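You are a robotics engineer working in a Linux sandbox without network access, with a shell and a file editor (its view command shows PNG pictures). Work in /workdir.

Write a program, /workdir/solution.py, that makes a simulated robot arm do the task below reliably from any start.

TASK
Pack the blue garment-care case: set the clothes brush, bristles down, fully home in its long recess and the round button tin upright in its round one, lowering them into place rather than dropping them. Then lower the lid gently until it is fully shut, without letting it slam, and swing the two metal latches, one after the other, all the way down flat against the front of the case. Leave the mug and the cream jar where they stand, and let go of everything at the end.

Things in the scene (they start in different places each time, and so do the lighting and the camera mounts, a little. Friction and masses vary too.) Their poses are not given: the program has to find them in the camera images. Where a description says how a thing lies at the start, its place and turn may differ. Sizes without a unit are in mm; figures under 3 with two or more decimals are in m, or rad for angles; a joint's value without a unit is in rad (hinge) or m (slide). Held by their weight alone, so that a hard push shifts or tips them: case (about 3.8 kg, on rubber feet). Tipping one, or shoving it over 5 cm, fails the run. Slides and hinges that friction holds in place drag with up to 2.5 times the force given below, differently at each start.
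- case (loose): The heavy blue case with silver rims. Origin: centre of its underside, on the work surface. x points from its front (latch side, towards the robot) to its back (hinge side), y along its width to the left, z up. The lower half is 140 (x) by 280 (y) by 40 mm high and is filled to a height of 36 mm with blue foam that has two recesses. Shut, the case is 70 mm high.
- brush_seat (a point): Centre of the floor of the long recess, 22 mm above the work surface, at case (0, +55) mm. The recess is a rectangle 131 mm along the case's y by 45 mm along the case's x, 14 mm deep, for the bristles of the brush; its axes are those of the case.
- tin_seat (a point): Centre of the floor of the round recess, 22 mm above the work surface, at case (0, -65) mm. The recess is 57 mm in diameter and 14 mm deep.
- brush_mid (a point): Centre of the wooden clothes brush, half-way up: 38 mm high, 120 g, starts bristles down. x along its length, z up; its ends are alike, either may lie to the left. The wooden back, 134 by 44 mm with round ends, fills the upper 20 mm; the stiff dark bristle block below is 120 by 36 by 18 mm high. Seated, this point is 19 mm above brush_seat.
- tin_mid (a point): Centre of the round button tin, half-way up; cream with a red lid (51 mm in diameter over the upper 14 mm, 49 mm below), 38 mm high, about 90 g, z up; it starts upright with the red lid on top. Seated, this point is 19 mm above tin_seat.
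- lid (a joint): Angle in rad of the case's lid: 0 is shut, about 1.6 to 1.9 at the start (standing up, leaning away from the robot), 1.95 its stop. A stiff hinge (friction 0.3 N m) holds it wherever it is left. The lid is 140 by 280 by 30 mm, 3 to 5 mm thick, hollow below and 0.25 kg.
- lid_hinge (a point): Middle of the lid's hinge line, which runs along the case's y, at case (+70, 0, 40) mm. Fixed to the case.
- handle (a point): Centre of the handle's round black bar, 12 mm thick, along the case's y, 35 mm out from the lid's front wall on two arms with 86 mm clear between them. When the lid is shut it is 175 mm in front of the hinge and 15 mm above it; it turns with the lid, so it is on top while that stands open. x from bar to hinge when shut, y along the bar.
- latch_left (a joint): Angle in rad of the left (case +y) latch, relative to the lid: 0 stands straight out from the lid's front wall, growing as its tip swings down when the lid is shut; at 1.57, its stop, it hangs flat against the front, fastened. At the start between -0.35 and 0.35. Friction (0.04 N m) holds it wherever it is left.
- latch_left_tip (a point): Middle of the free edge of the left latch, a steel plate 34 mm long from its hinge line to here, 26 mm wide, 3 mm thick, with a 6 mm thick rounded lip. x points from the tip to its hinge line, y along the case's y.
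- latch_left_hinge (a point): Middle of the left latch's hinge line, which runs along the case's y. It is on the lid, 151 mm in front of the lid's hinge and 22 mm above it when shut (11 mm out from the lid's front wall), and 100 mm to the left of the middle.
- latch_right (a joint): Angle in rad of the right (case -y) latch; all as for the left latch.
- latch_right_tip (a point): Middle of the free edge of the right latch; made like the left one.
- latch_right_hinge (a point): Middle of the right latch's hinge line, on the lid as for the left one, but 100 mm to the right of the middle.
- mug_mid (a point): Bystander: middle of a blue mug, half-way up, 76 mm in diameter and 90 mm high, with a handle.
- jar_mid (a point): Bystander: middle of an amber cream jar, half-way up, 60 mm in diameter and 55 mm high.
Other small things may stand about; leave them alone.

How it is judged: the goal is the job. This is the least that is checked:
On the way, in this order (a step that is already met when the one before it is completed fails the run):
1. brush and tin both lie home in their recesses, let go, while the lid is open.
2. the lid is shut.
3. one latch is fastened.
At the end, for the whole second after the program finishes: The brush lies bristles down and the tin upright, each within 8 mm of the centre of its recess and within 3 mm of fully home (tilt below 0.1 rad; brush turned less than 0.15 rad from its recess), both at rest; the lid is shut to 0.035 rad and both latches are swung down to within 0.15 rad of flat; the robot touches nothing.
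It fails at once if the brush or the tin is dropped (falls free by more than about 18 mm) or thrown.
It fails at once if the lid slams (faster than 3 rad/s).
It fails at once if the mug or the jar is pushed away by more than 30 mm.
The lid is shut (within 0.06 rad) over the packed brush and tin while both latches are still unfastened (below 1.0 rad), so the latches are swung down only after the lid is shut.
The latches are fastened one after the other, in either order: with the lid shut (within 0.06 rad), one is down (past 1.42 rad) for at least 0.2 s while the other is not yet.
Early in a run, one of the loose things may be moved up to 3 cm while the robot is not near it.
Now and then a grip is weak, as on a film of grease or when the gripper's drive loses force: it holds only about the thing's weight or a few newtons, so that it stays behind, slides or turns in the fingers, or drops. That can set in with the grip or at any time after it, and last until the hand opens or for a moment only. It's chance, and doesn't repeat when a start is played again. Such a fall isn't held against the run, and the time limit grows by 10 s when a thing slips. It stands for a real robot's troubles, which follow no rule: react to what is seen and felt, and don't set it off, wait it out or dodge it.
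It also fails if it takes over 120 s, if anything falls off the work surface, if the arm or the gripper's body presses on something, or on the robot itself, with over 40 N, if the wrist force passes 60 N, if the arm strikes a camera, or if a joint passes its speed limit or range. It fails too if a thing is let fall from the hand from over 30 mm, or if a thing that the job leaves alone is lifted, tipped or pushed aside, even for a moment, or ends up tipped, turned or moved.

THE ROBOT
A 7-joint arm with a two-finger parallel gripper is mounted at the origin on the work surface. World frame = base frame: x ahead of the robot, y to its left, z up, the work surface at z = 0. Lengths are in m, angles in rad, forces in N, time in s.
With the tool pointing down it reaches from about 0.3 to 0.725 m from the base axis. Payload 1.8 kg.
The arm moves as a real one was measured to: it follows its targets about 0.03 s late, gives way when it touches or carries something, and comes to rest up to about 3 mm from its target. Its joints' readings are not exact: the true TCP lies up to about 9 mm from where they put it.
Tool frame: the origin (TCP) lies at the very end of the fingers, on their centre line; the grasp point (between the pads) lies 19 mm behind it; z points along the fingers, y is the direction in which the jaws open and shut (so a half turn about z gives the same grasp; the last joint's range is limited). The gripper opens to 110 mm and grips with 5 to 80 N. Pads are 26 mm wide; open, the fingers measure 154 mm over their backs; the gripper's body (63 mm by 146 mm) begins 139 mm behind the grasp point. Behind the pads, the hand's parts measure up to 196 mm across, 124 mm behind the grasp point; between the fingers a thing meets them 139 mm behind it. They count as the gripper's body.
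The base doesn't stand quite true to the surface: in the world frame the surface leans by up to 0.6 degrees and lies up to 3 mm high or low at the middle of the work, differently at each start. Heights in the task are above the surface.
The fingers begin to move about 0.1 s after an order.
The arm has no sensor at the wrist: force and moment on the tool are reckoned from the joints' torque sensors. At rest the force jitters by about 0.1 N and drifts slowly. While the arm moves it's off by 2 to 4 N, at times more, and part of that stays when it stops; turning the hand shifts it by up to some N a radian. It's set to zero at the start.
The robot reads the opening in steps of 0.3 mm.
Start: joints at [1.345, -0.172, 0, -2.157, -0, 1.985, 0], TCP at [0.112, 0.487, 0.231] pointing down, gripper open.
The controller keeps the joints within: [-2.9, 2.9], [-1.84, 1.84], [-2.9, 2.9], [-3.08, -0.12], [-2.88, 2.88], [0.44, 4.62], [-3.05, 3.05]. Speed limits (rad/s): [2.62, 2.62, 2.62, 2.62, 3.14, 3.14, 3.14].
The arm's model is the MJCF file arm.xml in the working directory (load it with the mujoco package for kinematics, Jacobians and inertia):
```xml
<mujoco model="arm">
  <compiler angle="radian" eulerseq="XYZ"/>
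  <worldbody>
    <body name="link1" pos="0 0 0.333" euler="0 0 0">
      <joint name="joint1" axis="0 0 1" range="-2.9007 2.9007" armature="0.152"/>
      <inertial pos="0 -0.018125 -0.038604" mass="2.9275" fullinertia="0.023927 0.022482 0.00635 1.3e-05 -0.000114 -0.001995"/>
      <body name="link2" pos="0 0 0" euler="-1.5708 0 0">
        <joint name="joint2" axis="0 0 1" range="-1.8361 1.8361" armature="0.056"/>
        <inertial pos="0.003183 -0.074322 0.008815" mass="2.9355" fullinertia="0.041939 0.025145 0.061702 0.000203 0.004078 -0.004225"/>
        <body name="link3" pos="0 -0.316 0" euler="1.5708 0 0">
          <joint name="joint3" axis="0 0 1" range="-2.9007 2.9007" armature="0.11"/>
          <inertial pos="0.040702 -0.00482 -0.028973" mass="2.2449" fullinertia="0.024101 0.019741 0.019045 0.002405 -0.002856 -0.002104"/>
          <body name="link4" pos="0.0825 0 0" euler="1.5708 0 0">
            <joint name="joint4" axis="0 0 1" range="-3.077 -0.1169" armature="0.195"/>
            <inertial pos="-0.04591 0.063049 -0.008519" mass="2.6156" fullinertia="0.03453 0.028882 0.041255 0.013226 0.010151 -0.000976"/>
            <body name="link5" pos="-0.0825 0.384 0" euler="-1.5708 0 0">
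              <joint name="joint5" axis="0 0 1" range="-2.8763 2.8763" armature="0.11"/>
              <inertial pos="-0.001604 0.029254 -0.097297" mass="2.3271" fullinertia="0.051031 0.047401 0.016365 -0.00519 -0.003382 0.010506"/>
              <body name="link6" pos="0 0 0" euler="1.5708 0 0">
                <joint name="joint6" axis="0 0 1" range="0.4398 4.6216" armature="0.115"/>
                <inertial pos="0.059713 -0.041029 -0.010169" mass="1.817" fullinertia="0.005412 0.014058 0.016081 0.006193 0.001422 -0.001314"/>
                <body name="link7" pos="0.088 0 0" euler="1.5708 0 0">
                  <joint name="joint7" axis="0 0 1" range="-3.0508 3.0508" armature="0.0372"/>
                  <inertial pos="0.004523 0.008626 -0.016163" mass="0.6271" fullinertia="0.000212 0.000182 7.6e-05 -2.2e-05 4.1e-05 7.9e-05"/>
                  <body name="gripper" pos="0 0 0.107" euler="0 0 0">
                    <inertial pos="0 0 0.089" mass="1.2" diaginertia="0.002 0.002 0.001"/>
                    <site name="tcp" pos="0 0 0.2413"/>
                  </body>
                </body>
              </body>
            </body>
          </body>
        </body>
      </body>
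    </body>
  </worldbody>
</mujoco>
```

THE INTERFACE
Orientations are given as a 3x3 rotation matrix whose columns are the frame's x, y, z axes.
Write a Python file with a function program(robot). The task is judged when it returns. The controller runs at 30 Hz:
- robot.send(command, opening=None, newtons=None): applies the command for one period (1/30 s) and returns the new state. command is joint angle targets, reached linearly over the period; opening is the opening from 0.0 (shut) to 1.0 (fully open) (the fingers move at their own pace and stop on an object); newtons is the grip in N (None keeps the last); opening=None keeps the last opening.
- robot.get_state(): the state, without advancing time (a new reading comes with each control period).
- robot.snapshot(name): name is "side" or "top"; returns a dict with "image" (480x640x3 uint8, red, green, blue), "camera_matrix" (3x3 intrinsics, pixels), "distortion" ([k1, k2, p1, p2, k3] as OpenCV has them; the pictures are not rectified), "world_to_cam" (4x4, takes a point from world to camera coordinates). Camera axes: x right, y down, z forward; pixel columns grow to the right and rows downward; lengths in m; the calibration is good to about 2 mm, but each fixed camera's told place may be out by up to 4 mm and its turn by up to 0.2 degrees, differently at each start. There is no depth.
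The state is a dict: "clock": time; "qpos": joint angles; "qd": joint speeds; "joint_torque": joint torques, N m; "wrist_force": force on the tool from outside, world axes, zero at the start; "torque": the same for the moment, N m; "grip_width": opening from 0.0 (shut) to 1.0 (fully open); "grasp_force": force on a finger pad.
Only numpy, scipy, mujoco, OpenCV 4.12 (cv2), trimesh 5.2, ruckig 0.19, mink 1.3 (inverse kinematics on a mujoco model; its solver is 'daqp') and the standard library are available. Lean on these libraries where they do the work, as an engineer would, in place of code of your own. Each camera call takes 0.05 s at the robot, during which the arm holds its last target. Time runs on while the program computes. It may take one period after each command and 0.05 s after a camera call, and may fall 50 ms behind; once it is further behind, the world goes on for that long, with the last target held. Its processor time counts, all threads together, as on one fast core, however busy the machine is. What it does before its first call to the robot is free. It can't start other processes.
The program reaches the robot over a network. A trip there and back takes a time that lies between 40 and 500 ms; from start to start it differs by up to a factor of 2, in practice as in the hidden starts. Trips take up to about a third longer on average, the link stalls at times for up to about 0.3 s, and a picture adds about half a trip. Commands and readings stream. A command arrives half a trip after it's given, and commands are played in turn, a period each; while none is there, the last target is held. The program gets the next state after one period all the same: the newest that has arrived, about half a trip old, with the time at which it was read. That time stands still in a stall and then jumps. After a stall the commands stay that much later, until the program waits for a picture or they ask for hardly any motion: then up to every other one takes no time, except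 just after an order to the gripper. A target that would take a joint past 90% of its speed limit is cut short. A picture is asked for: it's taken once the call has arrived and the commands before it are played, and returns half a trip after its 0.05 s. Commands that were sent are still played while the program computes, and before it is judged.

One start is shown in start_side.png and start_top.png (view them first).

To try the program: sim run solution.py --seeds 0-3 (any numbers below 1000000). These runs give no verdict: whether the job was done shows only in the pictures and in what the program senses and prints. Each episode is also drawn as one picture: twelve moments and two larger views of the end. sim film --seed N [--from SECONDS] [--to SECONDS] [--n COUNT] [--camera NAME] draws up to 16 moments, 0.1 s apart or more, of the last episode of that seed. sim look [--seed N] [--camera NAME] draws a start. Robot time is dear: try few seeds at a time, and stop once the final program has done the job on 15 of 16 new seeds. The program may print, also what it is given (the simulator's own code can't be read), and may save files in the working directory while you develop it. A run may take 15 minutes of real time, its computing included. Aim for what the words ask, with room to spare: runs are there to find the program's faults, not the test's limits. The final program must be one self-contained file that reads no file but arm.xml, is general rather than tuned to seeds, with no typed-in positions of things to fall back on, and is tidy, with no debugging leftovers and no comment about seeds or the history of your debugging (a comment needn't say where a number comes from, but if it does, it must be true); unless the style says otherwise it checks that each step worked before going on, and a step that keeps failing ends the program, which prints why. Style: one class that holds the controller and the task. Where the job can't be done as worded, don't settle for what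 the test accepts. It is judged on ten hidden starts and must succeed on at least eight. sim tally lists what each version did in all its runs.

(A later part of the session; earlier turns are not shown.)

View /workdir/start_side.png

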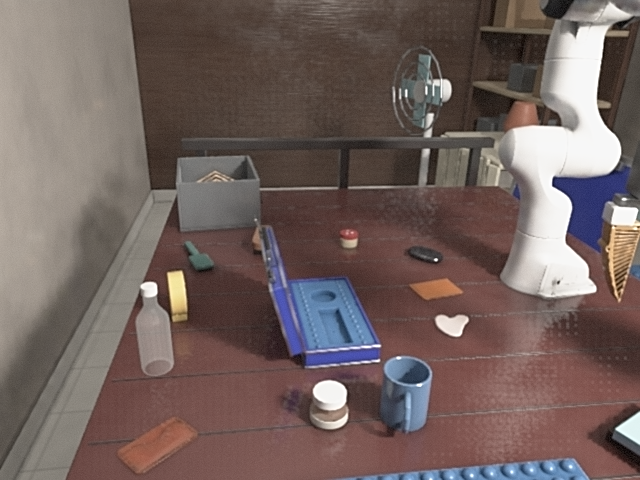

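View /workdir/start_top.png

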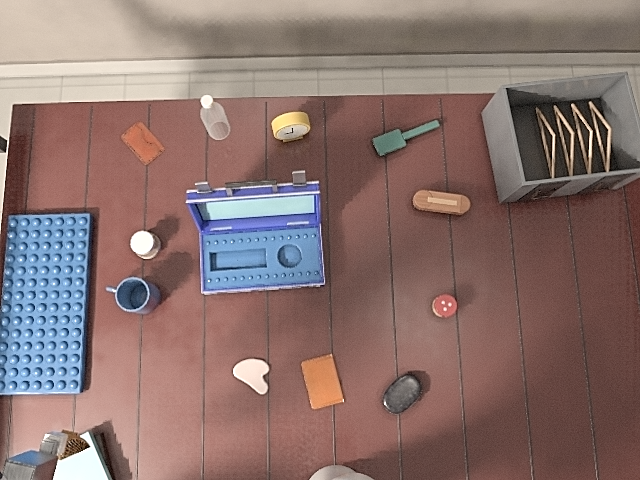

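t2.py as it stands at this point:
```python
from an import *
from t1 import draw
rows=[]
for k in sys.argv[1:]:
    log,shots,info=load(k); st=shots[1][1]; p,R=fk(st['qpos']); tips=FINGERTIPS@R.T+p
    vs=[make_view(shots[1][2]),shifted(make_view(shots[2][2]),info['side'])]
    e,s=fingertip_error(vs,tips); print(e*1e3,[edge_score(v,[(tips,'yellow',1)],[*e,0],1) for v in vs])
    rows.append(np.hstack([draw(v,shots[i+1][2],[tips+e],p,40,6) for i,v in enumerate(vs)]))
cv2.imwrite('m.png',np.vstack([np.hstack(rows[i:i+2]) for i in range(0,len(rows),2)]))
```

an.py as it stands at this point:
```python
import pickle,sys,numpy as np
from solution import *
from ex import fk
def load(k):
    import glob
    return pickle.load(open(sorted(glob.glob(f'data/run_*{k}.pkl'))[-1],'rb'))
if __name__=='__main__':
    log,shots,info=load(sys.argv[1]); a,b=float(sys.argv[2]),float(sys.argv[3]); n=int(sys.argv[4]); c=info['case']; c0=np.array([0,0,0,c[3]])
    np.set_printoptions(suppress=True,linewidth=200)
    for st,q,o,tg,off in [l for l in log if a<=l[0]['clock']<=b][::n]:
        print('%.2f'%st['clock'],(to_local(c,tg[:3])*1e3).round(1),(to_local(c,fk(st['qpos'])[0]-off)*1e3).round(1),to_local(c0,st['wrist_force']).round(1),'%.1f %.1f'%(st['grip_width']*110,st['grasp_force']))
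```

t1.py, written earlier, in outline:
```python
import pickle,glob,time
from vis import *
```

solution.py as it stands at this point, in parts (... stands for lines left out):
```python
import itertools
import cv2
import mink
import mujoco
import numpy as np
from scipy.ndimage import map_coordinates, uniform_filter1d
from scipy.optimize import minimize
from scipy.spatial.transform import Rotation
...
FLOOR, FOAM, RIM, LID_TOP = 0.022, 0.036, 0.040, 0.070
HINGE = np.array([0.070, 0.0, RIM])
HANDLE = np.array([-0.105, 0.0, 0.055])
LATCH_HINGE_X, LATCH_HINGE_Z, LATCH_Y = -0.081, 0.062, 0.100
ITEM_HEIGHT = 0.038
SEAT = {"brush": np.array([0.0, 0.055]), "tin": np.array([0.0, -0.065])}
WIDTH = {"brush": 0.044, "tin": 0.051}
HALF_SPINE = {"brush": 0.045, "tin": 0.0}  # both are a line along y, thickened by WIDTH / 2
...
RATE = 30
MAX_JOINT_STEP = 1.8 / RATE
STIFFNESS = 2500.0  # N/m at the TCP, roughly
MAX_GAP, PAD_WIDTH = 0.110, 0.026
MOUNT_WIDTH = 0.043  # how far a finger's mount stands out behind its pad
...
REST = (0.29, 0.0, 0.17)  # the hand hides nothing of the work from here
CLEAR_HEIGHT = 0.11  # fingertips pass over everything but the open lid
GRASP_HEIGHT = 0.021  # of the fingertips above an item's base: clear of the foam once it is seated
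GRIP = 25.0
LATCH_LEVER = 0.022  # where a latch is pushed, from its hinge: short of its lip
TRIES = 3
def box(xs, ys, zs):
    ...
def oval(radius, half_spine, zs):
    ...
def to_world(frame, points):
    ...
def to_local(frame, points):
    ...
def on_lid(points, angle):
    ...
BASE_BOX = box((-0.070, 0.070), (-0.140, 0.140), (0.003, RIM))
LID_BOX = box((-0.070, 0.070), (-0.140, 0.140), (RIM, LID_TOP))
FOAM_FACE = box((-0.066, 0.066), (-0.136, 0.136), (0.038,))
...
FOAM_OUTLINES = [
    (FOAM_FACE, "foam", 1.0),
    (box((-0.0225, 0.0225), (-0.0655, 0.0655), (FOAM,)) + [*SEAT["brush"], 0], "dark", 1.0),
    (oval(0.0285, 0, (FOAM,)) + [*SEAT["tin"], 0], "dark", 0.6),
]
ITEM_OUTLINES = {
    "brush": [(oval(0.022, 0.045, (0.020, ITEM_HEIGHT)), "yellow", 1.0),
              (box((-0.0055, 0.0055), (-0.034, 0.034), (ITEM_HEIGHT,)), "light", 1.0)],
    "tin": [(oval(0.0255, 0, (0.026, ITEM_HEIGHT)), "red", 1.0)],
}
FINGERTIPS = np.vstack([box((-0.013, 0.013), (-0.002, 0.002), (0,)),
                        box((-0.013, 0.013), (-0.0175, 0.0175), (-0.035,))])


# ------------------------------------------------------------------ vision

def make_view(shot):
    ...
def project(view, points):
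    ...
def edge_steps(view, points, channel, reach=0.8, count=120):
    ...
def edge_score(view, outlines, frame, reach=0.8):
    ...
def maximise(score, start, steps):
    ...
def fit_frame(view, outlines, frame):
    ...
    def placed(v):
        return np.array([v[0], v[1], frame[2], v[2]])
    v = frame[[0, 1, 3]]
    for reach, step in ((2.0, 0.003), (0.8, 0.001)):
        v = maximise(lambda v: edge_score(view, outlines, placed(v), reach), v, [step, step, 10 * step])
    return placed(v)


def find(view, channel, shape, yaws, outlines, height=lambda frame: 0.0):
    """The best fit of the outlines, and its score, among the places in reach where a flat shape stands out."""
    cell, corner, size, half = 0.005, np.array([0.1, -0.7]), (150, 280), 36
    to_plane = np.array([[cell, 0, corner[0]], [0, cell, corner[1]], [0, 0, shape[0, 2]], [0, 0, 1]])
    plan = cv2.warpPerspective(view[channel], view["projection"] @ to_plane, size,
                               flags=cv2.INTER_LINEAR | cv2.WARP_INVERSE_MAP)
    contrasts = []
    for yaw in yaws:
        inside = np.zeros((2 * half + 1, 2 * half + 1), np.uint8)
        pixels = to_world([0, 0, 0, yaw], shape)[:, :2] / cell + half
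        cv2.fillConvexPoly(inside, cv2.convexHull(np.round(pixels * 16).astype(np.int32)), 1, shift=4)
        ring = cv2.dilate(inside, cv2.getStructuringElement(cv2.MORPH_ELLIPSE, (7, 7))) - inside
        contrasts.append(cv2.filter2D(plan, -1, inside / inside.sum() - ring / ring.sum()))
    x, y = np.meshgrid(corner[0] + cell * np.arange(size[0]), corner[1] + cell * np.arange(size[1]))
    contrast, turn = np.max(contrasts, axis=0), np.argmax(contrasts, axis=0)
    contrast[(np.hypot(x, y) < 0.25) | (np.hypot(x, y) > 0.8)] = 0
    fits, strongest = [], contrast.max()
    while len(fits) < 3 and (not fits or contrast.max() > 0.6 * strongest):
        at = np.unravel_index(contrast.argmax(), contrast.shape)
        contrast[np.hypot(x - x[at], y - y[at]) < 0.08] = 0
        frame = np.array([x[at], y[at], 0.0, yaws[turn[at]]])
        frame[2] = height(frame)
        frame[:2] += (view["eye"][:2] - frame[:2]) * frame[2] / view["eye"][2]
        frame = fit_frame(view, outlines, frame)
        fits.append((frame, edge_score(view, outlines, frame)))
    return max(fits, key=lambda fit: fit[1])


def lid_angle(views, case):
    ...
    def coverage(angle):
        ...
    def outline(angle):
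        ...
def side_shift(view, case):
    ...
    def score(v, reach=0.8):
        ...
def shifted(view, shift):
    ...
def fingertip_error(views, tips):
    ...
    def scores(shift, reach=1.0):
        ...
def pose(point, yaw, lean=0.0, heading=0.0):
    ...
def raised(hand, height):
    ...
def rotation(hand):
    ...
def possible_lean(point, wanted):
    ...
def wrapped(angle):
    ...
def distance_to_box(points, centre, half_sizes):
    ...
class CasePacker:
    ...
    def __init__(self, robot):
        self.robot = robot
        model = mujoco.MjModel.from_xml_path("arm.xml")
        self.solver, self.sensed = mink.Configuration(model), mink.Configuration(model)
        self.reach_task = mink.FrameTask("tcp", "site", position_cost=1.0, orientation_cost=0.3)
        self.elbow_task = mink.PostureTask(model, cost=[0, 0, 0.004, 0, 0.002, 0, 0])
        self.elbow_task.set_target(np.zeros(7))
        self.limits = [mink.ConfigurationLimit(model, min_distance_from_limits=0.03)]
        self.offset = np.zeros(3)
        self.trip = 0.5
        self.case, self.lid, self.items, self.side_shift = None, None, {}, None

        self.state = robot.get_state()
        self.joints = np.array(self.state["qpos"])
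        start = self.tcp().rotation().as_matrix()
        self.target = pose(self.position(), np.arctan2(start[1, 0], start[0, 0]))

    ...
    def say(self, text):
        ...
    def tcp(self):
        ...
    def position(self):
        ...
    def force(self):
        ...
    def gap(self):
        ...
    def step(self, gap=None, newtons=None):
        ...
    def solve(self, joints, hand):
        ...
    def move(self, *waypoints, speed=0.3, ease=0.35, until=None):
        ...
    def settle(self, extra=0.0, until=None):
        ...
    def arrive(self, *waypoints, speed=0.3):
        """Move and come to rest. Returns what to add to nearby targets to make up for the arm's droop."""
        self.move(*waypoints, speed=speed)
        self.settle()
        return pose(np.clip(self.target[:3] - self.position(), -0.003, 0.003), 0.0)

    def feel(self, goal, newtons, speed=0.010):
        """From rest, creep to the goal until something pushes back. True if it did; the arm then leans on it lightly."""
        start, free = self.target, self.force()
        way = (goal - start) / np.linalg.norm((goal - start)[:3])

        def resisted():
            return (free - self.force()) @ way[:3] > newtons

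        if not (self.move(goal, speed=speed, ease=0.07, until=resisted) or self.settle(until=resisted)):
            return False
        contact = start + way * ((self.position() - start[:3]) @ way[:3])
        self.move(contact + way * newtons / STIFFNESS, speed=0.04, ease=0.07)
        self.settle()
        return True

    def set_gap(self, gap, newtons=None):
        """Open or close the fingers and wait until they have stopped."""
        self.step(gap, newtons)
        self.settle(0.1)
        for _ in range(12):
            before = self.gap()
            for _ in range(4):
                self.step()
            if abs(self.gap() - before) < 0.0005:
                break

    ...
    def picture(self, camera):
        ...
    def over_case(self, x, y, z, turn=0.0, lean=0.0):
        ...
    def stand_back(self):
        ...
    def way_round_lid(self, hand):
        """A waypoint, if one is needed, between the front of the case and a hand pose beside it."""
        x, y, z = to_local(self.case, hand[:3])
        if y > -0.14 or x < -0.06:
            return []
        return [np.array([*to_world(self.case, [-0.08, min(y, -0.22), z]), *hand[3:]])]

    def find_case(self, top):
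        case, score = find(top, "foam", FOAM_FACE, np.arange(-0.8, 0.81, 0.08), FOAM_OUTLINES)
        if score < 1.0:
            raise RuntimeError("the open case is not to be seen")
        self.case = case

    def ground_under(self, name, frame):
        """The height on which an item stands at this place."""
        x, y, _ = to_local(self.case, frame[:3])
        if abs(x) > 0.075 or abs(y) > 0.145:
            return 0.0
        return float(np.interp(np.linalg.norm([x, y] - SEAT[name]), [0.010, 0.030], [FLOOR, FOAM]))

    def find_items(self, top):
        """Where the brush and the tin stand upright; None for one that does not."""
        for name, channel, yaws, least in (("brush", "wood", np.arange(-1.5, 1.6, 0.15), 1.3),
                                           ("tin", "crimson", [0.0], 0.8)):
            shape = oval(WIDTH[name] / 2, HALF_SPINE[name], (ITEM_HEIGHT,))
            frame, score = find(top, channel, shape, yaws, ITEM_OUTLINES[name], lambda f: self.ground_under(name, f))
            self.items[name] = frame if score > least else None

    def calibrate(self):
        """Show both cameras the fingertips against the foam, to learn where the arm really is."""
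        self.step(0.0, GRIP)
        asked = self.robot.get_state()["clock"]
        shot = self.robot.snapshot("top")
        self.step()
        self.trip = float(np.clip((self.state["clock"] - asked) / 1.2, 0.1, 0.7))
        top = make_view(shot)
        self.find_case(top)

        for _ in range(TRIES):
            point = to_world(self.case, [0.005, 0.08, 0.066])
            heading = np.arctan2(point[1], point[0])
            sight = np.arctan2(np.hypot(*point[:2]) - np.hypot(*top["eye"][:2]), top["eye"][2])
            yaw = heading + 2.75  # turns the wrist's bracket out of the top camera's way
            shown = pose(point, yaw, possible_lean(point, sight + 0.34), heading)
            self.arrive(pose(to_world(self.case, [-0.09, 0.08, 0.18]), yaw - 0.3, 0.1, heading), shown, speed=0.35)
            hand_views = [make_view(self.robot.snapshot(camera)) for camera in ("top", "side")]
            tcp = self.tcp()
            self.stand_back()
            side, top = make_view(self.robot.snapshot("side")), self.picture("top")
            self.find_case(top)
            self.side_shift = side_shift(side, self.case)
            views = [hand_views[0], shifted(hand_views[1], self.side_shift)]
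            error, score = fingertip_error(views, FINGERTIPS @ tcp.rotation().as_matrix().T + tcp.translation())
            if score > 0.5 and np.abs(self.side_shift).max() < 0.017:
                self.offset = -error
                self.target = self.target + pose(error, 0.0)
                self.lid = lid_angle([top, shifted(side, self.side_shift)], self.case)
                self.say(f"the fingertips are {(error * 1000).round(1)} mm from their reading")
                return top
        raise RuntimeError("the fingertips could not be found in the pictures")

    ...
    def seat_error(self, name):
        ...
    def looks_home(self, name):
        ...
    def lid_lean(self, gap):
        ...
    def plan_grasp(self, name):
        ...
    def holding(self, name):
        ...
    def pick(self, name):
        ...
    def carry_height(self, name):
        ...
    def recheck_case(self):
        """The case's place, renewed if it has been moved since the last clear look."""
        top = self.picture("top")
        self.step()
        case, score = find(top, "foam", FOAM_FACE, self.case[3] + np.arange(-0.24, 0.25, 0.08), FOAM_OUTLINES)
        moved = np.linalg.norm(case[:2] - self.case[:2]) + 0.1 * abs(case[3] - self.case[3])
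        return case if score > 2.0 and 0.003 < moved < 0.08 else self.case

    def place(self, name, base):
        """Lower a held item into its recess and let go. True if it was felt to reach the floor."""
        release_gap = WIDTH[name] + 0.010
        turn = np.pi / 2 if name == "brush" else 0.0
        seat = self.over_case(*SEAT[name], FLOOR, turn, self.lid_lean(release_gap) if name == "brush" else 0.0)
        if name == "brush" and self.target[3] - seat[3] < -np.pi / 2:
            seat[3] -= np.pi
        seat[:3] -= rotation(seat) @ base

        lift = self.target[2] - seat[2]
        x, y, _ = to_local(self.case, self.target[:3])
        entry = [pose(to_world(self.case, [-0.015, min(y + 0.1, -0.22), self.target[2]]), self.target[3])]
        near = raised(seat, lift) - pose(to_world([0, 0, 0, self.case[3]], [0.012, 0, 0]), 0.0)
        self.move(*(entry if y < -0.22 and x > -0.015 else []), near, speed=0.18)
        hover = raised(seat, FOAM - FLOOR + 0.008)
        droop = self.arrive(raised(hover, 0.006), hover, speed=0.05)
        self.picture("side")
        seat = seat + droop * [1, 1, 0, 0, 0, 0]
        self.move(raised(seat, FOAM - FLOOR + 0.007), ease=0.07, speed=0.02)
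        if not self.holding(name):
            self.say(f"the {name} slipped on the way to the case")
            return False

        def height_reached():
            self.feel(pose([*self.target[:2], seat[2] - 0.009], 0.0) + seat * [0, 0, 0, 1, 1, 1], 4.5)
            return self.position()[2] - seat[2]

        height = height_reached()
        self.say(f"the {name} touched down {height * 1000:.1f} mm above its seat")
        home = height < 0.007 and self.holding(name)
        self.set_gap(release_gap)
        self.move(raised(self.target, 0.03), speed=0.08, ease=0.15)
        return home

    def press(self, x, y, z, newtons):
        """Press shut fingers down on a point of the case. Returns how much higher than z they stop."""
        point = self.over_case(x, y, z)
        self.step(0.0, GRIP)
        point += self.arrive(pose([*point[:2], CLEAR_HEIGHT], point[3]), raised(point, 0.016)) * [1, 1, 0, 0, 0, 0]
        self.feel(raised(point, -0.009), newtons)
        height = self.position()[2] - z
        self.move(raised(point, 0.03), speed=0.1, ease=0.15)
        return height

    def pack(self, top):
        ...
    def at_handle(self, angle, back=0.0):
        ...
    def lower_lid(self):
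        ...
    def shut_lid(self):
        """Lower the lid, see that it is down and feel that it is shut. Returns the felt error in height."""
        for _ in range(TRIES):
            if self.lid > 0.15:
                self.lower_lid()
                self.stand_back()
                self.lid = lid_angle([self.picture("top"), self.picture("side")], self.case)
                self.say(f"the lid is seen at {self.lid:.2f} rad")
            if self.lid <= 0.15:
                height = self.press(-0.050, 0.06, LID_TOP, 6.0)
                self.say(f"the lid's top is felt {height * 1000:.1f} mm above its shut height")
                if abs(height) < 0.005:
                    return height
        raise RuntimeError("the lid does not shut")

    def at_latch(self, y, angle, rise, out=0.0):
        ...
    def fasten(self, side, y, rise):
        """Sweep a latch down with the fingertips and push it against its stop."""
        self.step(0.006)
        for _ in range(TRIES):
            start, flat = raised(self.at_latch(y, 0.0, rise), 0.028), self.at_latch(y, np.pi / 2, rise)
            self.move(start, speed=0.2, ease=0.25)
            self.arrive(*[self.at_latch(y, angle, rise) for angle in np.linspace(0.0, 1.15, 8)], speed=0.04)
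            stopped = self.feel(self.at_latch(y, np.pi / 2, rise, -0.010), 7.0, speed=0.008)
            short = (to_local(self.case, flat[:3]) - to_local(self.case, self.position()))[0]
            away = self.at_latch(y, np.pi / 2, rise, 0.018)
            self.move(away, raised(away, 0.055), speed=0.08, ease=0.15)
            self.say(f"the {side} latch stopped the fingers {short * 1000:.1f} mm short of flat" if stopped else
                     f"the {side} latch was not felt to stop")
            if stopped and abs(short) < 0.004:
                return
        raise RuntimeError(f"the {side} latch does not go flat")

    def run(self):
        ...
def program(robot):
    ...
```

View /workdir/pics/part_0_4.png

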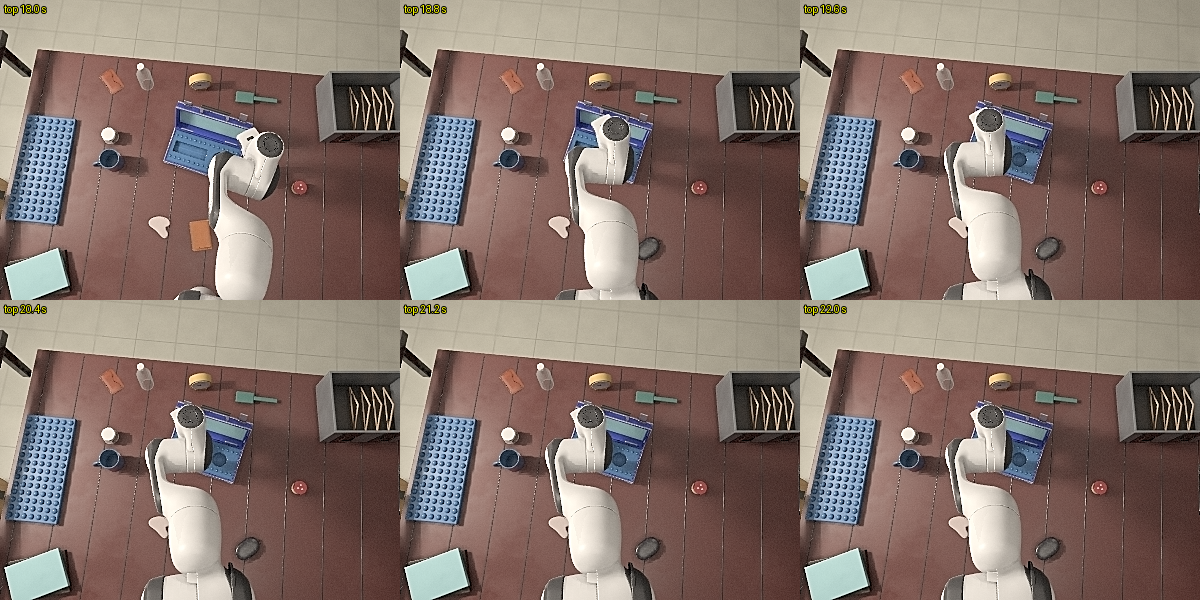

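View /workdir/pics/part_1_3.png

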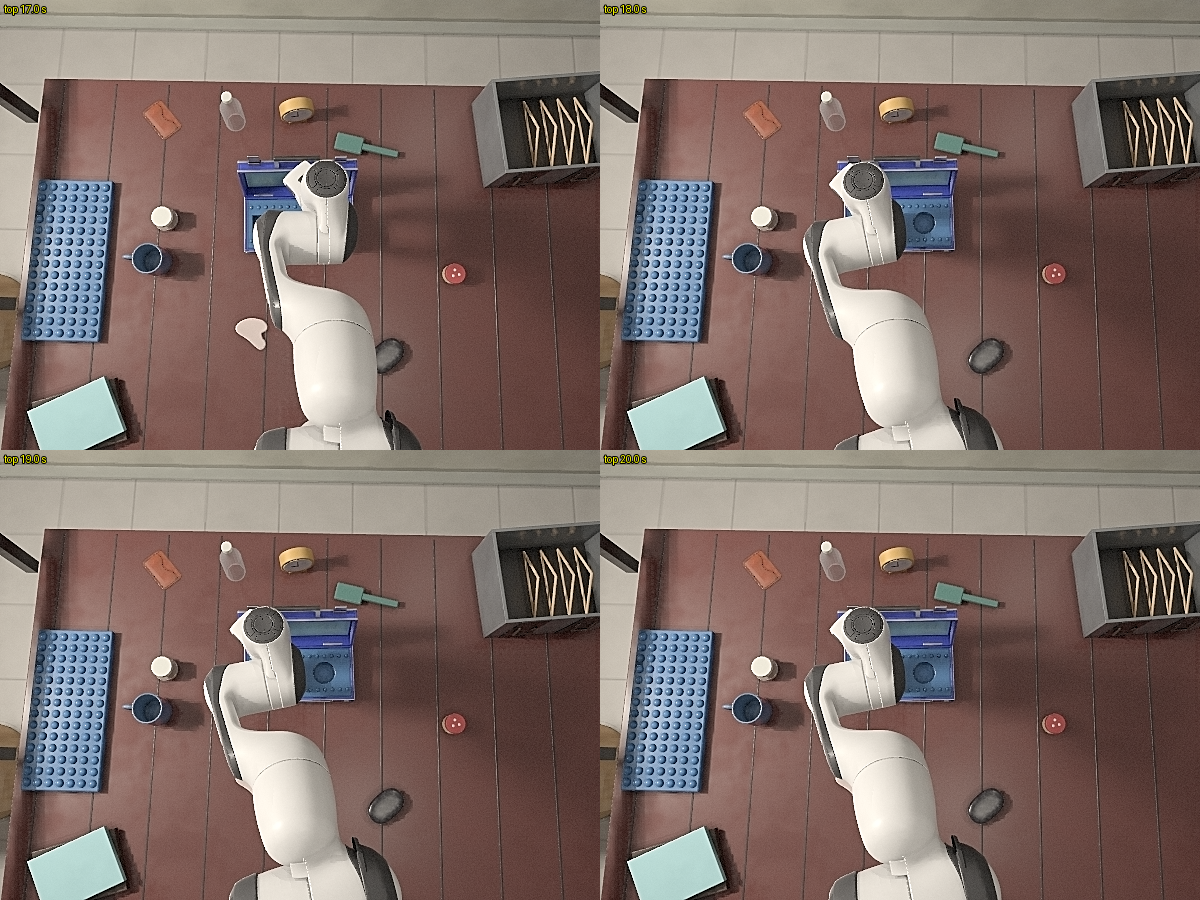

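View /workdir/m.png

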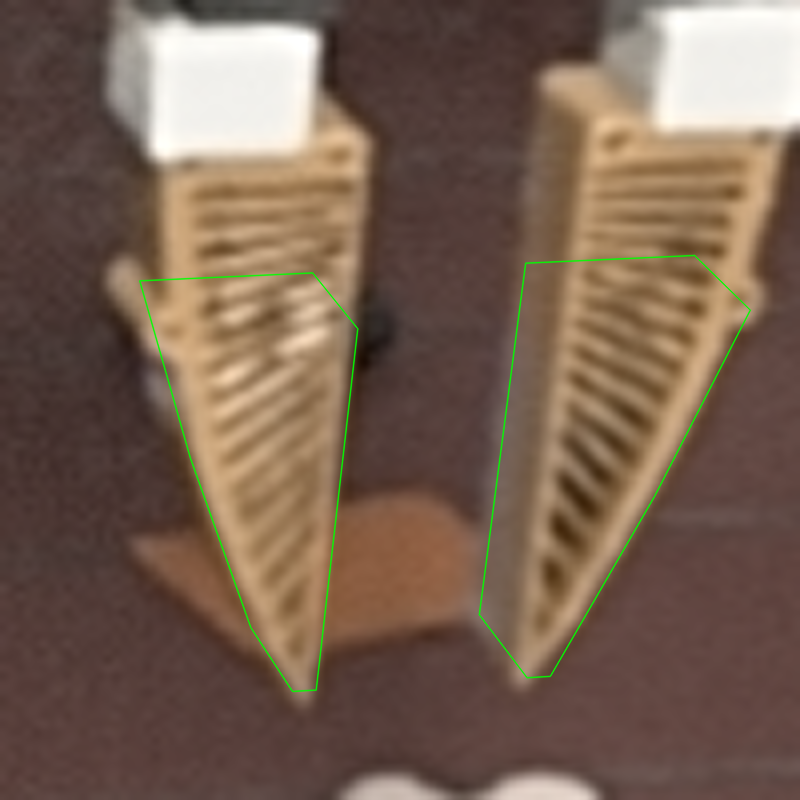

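```bash
cd /workdir; python - <<'E'
s=open('solution.py').read()
def rep(a,b):
    global s
    assert s.count(a)==1,a
    s=s.replace(a,b)
def between(a,b,new):
    global s
    i=s.index(a); j=s.index(b,i); s=s[:i]+new+s[j:]
between('FINGERTIPS =','\n\n# ----','''TIN_SIDE_OUTLINES = [(oval(0.0255, 0, (0.024, ITEM_HEIGHT)), "red", 1.0),
                     (oval(0.0245, 0, (0.0, 0.024)), "light", 0.5),
                     (oval(0.025, 0, (0.0, ITEM_HEIGHT)), "warm", 1.0)]
# The shut fingers in the tool frame, from their half thickness at three distances behind the tip.
FINGERTIPS = np.vstack([box((-0.013, 0.013), (-half, half), (-behind,))
                        for behind, half in ((0.0, 0.002), (0.04, 0.020), (0.08, 0.033))])
''')
rep('outlines, height=lambda frame: 0.0):','outlines, centre, radius, height=lambda frame: 0.0):')
rep('among the places in reach where a flat shape stands out.','among the places near centre where a flat shape stands out.')
rep('(np.hypot(x, y) > 0.8)]','(np.hypot(x - centre[0], y - centre[1]) > radius)]')
between('    def find_case(','    def ground_under','''    def fit_case(self, top):
        """The open case's frame and its score: anywhere in reach at first, later near where it was."""
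        if self.case is None:
            return find(top, "foam", FOAM_FACE, np.arange(-0.8, 0.81, 0.08), FOAM_OUTLINES, (0, 0), 0.72)
        return find(top, "foam", FOAM_FACE, self.case[3] + np.arange(-0.24, 0.25, 0.08), FOAM_OUTLINES,
                    self.case, 0.05)

    def find_case(self, top):
        case, score = self.fit_case(top)
        if score < 1.0:
            raise RuntimeError("the open case is not to be seen")
        self.case, self.eye = case, top["eye"]

''')
rep('ITEM_OUTLINES[name], lambda f: self.ground_under(name, f))','ITEM_OUTLINES[name], (0, 0), 0.8,\n                                lambda frame: self.ground_under(name, frame))')
rep('case, score = find(top, "foam", FOAM_FACE, self.case[3] + np.arange(-0.24, 0.25, 0.08), FOAM_OUTLINES)\n','case, score = self.fit_case(top)\n')
rep('self.case, self.lid, self.items, self.side_shift = None, None, {}, None','self.case = self.lid = self.eye = self.side_shift = None\n        self.items = {}')
between('            point = to_world(self.case, [0.005','            hand_views','''            shown = self.showing([0.005, 0.08, 0.066], 2.75)  # the turn takes the wrist's bracket out of sight
            self.arrive(pose(to_world(self.case, [-0.09, 0.08, 0.18]), shown[3] - 0.3), shown, speed=0.35)
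''')
rep('''    def calibrate(self):''','''    def showing(self, point, turn):
        """A pose over a point of the case that leans far enough for the top camera to see past the wrist."""
        point = to_world(self.case, point)
        heading = np.arctan2(point[1], point[0])
        sight = np.arctan2(np.hypot(*point[:2]) - np.hypot(*self.eye[:2]), self.eye[2])
        return pose(point, heading + turn, possible_lean(point, sight + 0.34), heading)

    def calibrate(self):''')
between('    def place(','    def press(','''    def measure_brush(self, base):
        """Carry the brush over the case and show it to the top camera: where along the pads does it sit?"""
        turn = np.pi / 2 if self.target[3] > self.case[3] - 0.3 else -np.pi / 2
        shown = self.showing([-0.012, SEAT["brush"][1], self.target[2] + 0.006], turn)
        self.arrive(*self.way_in(shown[3]), shown, speed=0.2)
        top, axes = self.picture("top"), self.tcp().rotation().as_matrix()
        points = (ITEM_OUTLINES["brush"][0][0][:, [1, 0, 2]] * [1, 1, -1] + base) @ axes.T + self.position()

        def score(slide):
            return edge_score(top, [(points + slide * axes[:, 0], "yellow", 1.0)], np.zeros(4), 1.0)

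        return base + [max(np.arange(-0.015, 0.0151, 0.0005), key=score), 0, 0]

    def measure_tin(self, base):
        """Carry the tin over the case and show it to the side camera: where along the pads does it sit?"""
        eye = to_local(self.case, self.side_eye)
        past_lid = 0.035 - 0.130 * np.cos(self.lid) - (0.140 - SEAT["tin"][1]) * eye[0] / (eye[1] - 0.140)
        shown = self.over_case(np.clip(past_lid, -0.05, -0.008), SEAT["tin"][1], self.target[2])
        self.arrive(*self.way_in(shown[3]), shown, speed=0.2)
        side, axes = self.picture("side"), self.tcp().rotation().as_matrix()
        origin = self.position() + axes @ base

        def score(v, reach=1.0):
            return edge_score(side, TIN_SIDE_OUTLINES, [*(origin + v[0] * axes[:, 0] + [0, 0, v[1]]), 0.0], reach)

        grid = itertools.product(np.arange(-0.018, 0.0181, 0.003), np.arange(-0.015, 0.0061, 0.003))
        return base + [maximise(score, max(grid, key=lambda v: score(v, 1.5)), [0.001, 0.001])[0], 0, 0]

    def way_in(self, yaw):
        """Waypoints that bring a carried item level with the case's side, in front of the lid."""
        x, y, z = to_local(self.case, self.target[:3])
        if y > -0.14:
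            return []
        return [pose(to_world(self.case, [-0.018 if x > -0.018 else x, max(y, -0.22) if y < -0.22 else y, z]), yaw)]

    def lower(self, seat):
        """Lower the held item until it is stopped. Returns the height that is left above the seat."""
        self.feel(raised(seat, -0.009), 4.5)
        return self.position()[2] - seat[2]

    def place(self, name, base):
        """Lower a held item into its recess and let go. True if it was felt to reach the floor."""
        release_gap = WIDTH[name] + 0.008
        if name == "brush":
            measured = self.measure_brush(base)
            turn = np.copysign(np.pi / 2, self.target[3] - self.case[3])
            seat = self.over_case(*SEAT[name], FLOOR, turn, self.lid_lean(release_gap))
        else:
            measured = self.measure_tin(base)
            seat = self.over_case(*SEAT[name], FLOOR)
        if not self.holding(name):
            self.say(f"the {name} slipped on the way to the case")
            return False
        seat[:3] -= rotation(seat) @ measured

        hover = FOAM - FLOOR + 0.007
        seat += self.arrive(raised(seat, max(hover + 0.008, self.target[2] - seat[2] - 0.008)), raised(seat, hover),
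                            speed=0.08) * [1, 1, 0, 0, 0, 0]
        self.move(raised(seat, hover - 0.001), speed=0.02, ease=0.07)
        height = self.lower(seat)
        self.say(f"the {name}, seen {(measured - base)[0] * 1000:.1f} mm along the pads, "
                 f"touched down {height * 1000:.1f} mm above its seat")
        if 0.009 < height < 0.019:  # on the edge of the recess: try to each side, and last the middle again
            for x, y in ((0, 1), (1, 0), (0, -1), (-1, 0), (0, 0)):
                beside = seat + pose(to_world([0, 0, 0, self.case[3]], [0.0045 * x, 0.0045 * y, 0]), 0.0)
                self.move(raised(self.target, 0.005), raised(beside, height + 0.003), speed=0.03, ease=0.1)
                self.settle()
                reached = self.lower(beside)
                if reached < 0.007 or not self.holding(name):
                    break
            height = reached
            self.say(f"after a search it is {height * 1000:.1f} mm above its seat")
        home = height < 0.007 and self.holding(name)
        self.set_gap(release_gap)
        self.move(raised(self.target, 0.03), speed=0.08, ease=0.15)
        return home

''')
rep('''            self.side_shift = side_shift(side, self.case)
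''','''            self.side_shift, self.side_eye = side_shift(side, self.case), side["eye"]
''')
rep('self.eye = self.side_shift = None','self.eye = self.side_eye = self.side_shift = None')
rep('''stopped = self.feel(self.at_latch(y, np.pi / 2, rise, -0.010), 7.0, speed=0.008)''','''stopped = self.feel(self.at_latch(y, np.pi / 2, rise, -0.024), 8.5, speed=0.014, free=free, rest=False)''')
rep('''            self.arrive(*[self.at_latch(y, angle, rise) for angle in np.linspace(0.0, 1.15, 8)], speed=0.04)
''','''            self.settle()
            free = self.force()
            self.move(*[self.at_latch(y, angle, rise) for angle in np.linspace(0.0, 1.3, 8)], speed=0.04, ease=0.15)
''')
rep('''if stopped and abs(short) < 0.004:''','''if stopped and -0.009 < short < 0.002:''')
between('    def feel(','    def set_gap','''    def feel(self, goal, newtons, speed=0.010, free=None, rest=True):
        """Creep to the goal until something pushes back, compared with now or with free. True if it did.

        With rest, the arm is then left leaning lightly on what it met.
        """
        start, free = self.target, self.force() if free is None else free
        way = (goal - start) / np.linalg.norm((goal - start)[:3])

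        def resisted():
            return (free - self.force()) @ way[:3] > newtons

        if not (self.move(goal, speed=speed, ease=0.07, until=resisted) or self.settle(until=resisted)):
            return False
        if rest:
            contact = start + way * ((self.position() - start[:3]) @ way[:3])
            self.move(contact + way * newtons / STIFFNESS, speed=0.04, ease=0.07)
            self.settle()
        return True

''')
s=s.replace('self.lid > 0.15','self.lid > 0.2').replace('self.lid <= 0.15','self.lid <= 0.2')
open('solution.py','w').write(s)
E
python t2.py 2922 4054 0527 6390 0723 3826; cp m.png m2.png
cat > t6.py <<'E'
from an import *
from t1 import draw
row=[]
for k in sys.argv[1:]:
    log,shots,info=load(k)
    n,st,a,c=[s for s in shots[5:-1] if s[0]=='side'][-1 if len(shots)<15 else 1 if k in('2922','4054','0527','6390') else 0]
    side=shifted(make_view(a),info['side']); p,R=fk(st['qpos']); o=p-info['offset']-[0,0,.021]
    def score(v, reach=1.0,O=TIN_SIDE_OUTLINES): return edge_score(side, O, [*(o + v[0] * R[:, 0] + [0, 0, v[1]]), 0.0], reach)
    grid = itertools.product(np.arange(-0.018, 0.0181, 0.003), np.arange(-0.015, 0.0061, 0.003))
    v=maximise(score, max(grid, key=lambda v: score(v, 1.5)), [0.001, 0.001]); print(v*1e3,score(v),[(maximise(lambda u:score(u,1,[O]),v,[.001,.001])*1e3).round(1) for O in TIN_SIDE_OUTLINES])
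    row.append(draw(side,a,[O[0]+o+v[0]*R[:,0]+[0,0,v[1]] for O in TIN_SIDE_OUTLINES[:2]],o+[0,0,.02],30,8))
cv2.imwrite('m.png',np.hstack(row))
E
python t6.py 2922 4054 0527 6390; python -c "
import cv2,numpy as np;cv2.imwrite('m.png',np.vstack([cv2.imread('m2.png'),cv2.imread('m.png')]))"
```

View /workdir/m.png

```text
[ 2.28918552  3.61606077 -0.47580611] [np.float32(0.58209866), np.float32(0.9001179)]
[-1.69473151  8.08987618 -3.48293612] [np.float32(0.48113966), np.float32(0.90855235)]
[-0.93075572  6.95595467 -1.81374713] [np.float32(0.6533259), np.float32(0.85782075)]
[-2.40535554  6.50061918 -6.44574852] [np.float32(0.4583858), np.float32(0.66406757)]
[-1.19354893  4.30865216  1.34174235] [np.float32(0.4245617), np.float32(0.28370342)]
[ 1.2593016   6.66553006 -3.92464068] [np.float32(0.52046543), np.float32(0.60405225)]
[0.20890045 3.5242424 ] 1.7270987 [array([-0.3,  2.6]), array([1., 6.]), array([-0.6, -2.3])]
[11.01087336 10.75175251] 1.7579114 [array([10.8, 10.5]), array([10.8, 12.1]), array([11.5, 16.5])]
[-15.68151855  -9.25952148] 1.6649036 [array([-15.1,  -8.5]), array([-15.9,  -8.6]), array([-15.9, -10.2])]
[-9.68247986 -2.04601288] 1.5243464 [array([-9.1, -2.8]), array([-10.3,   0.8]), array([-9.1, -7. ])]
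```

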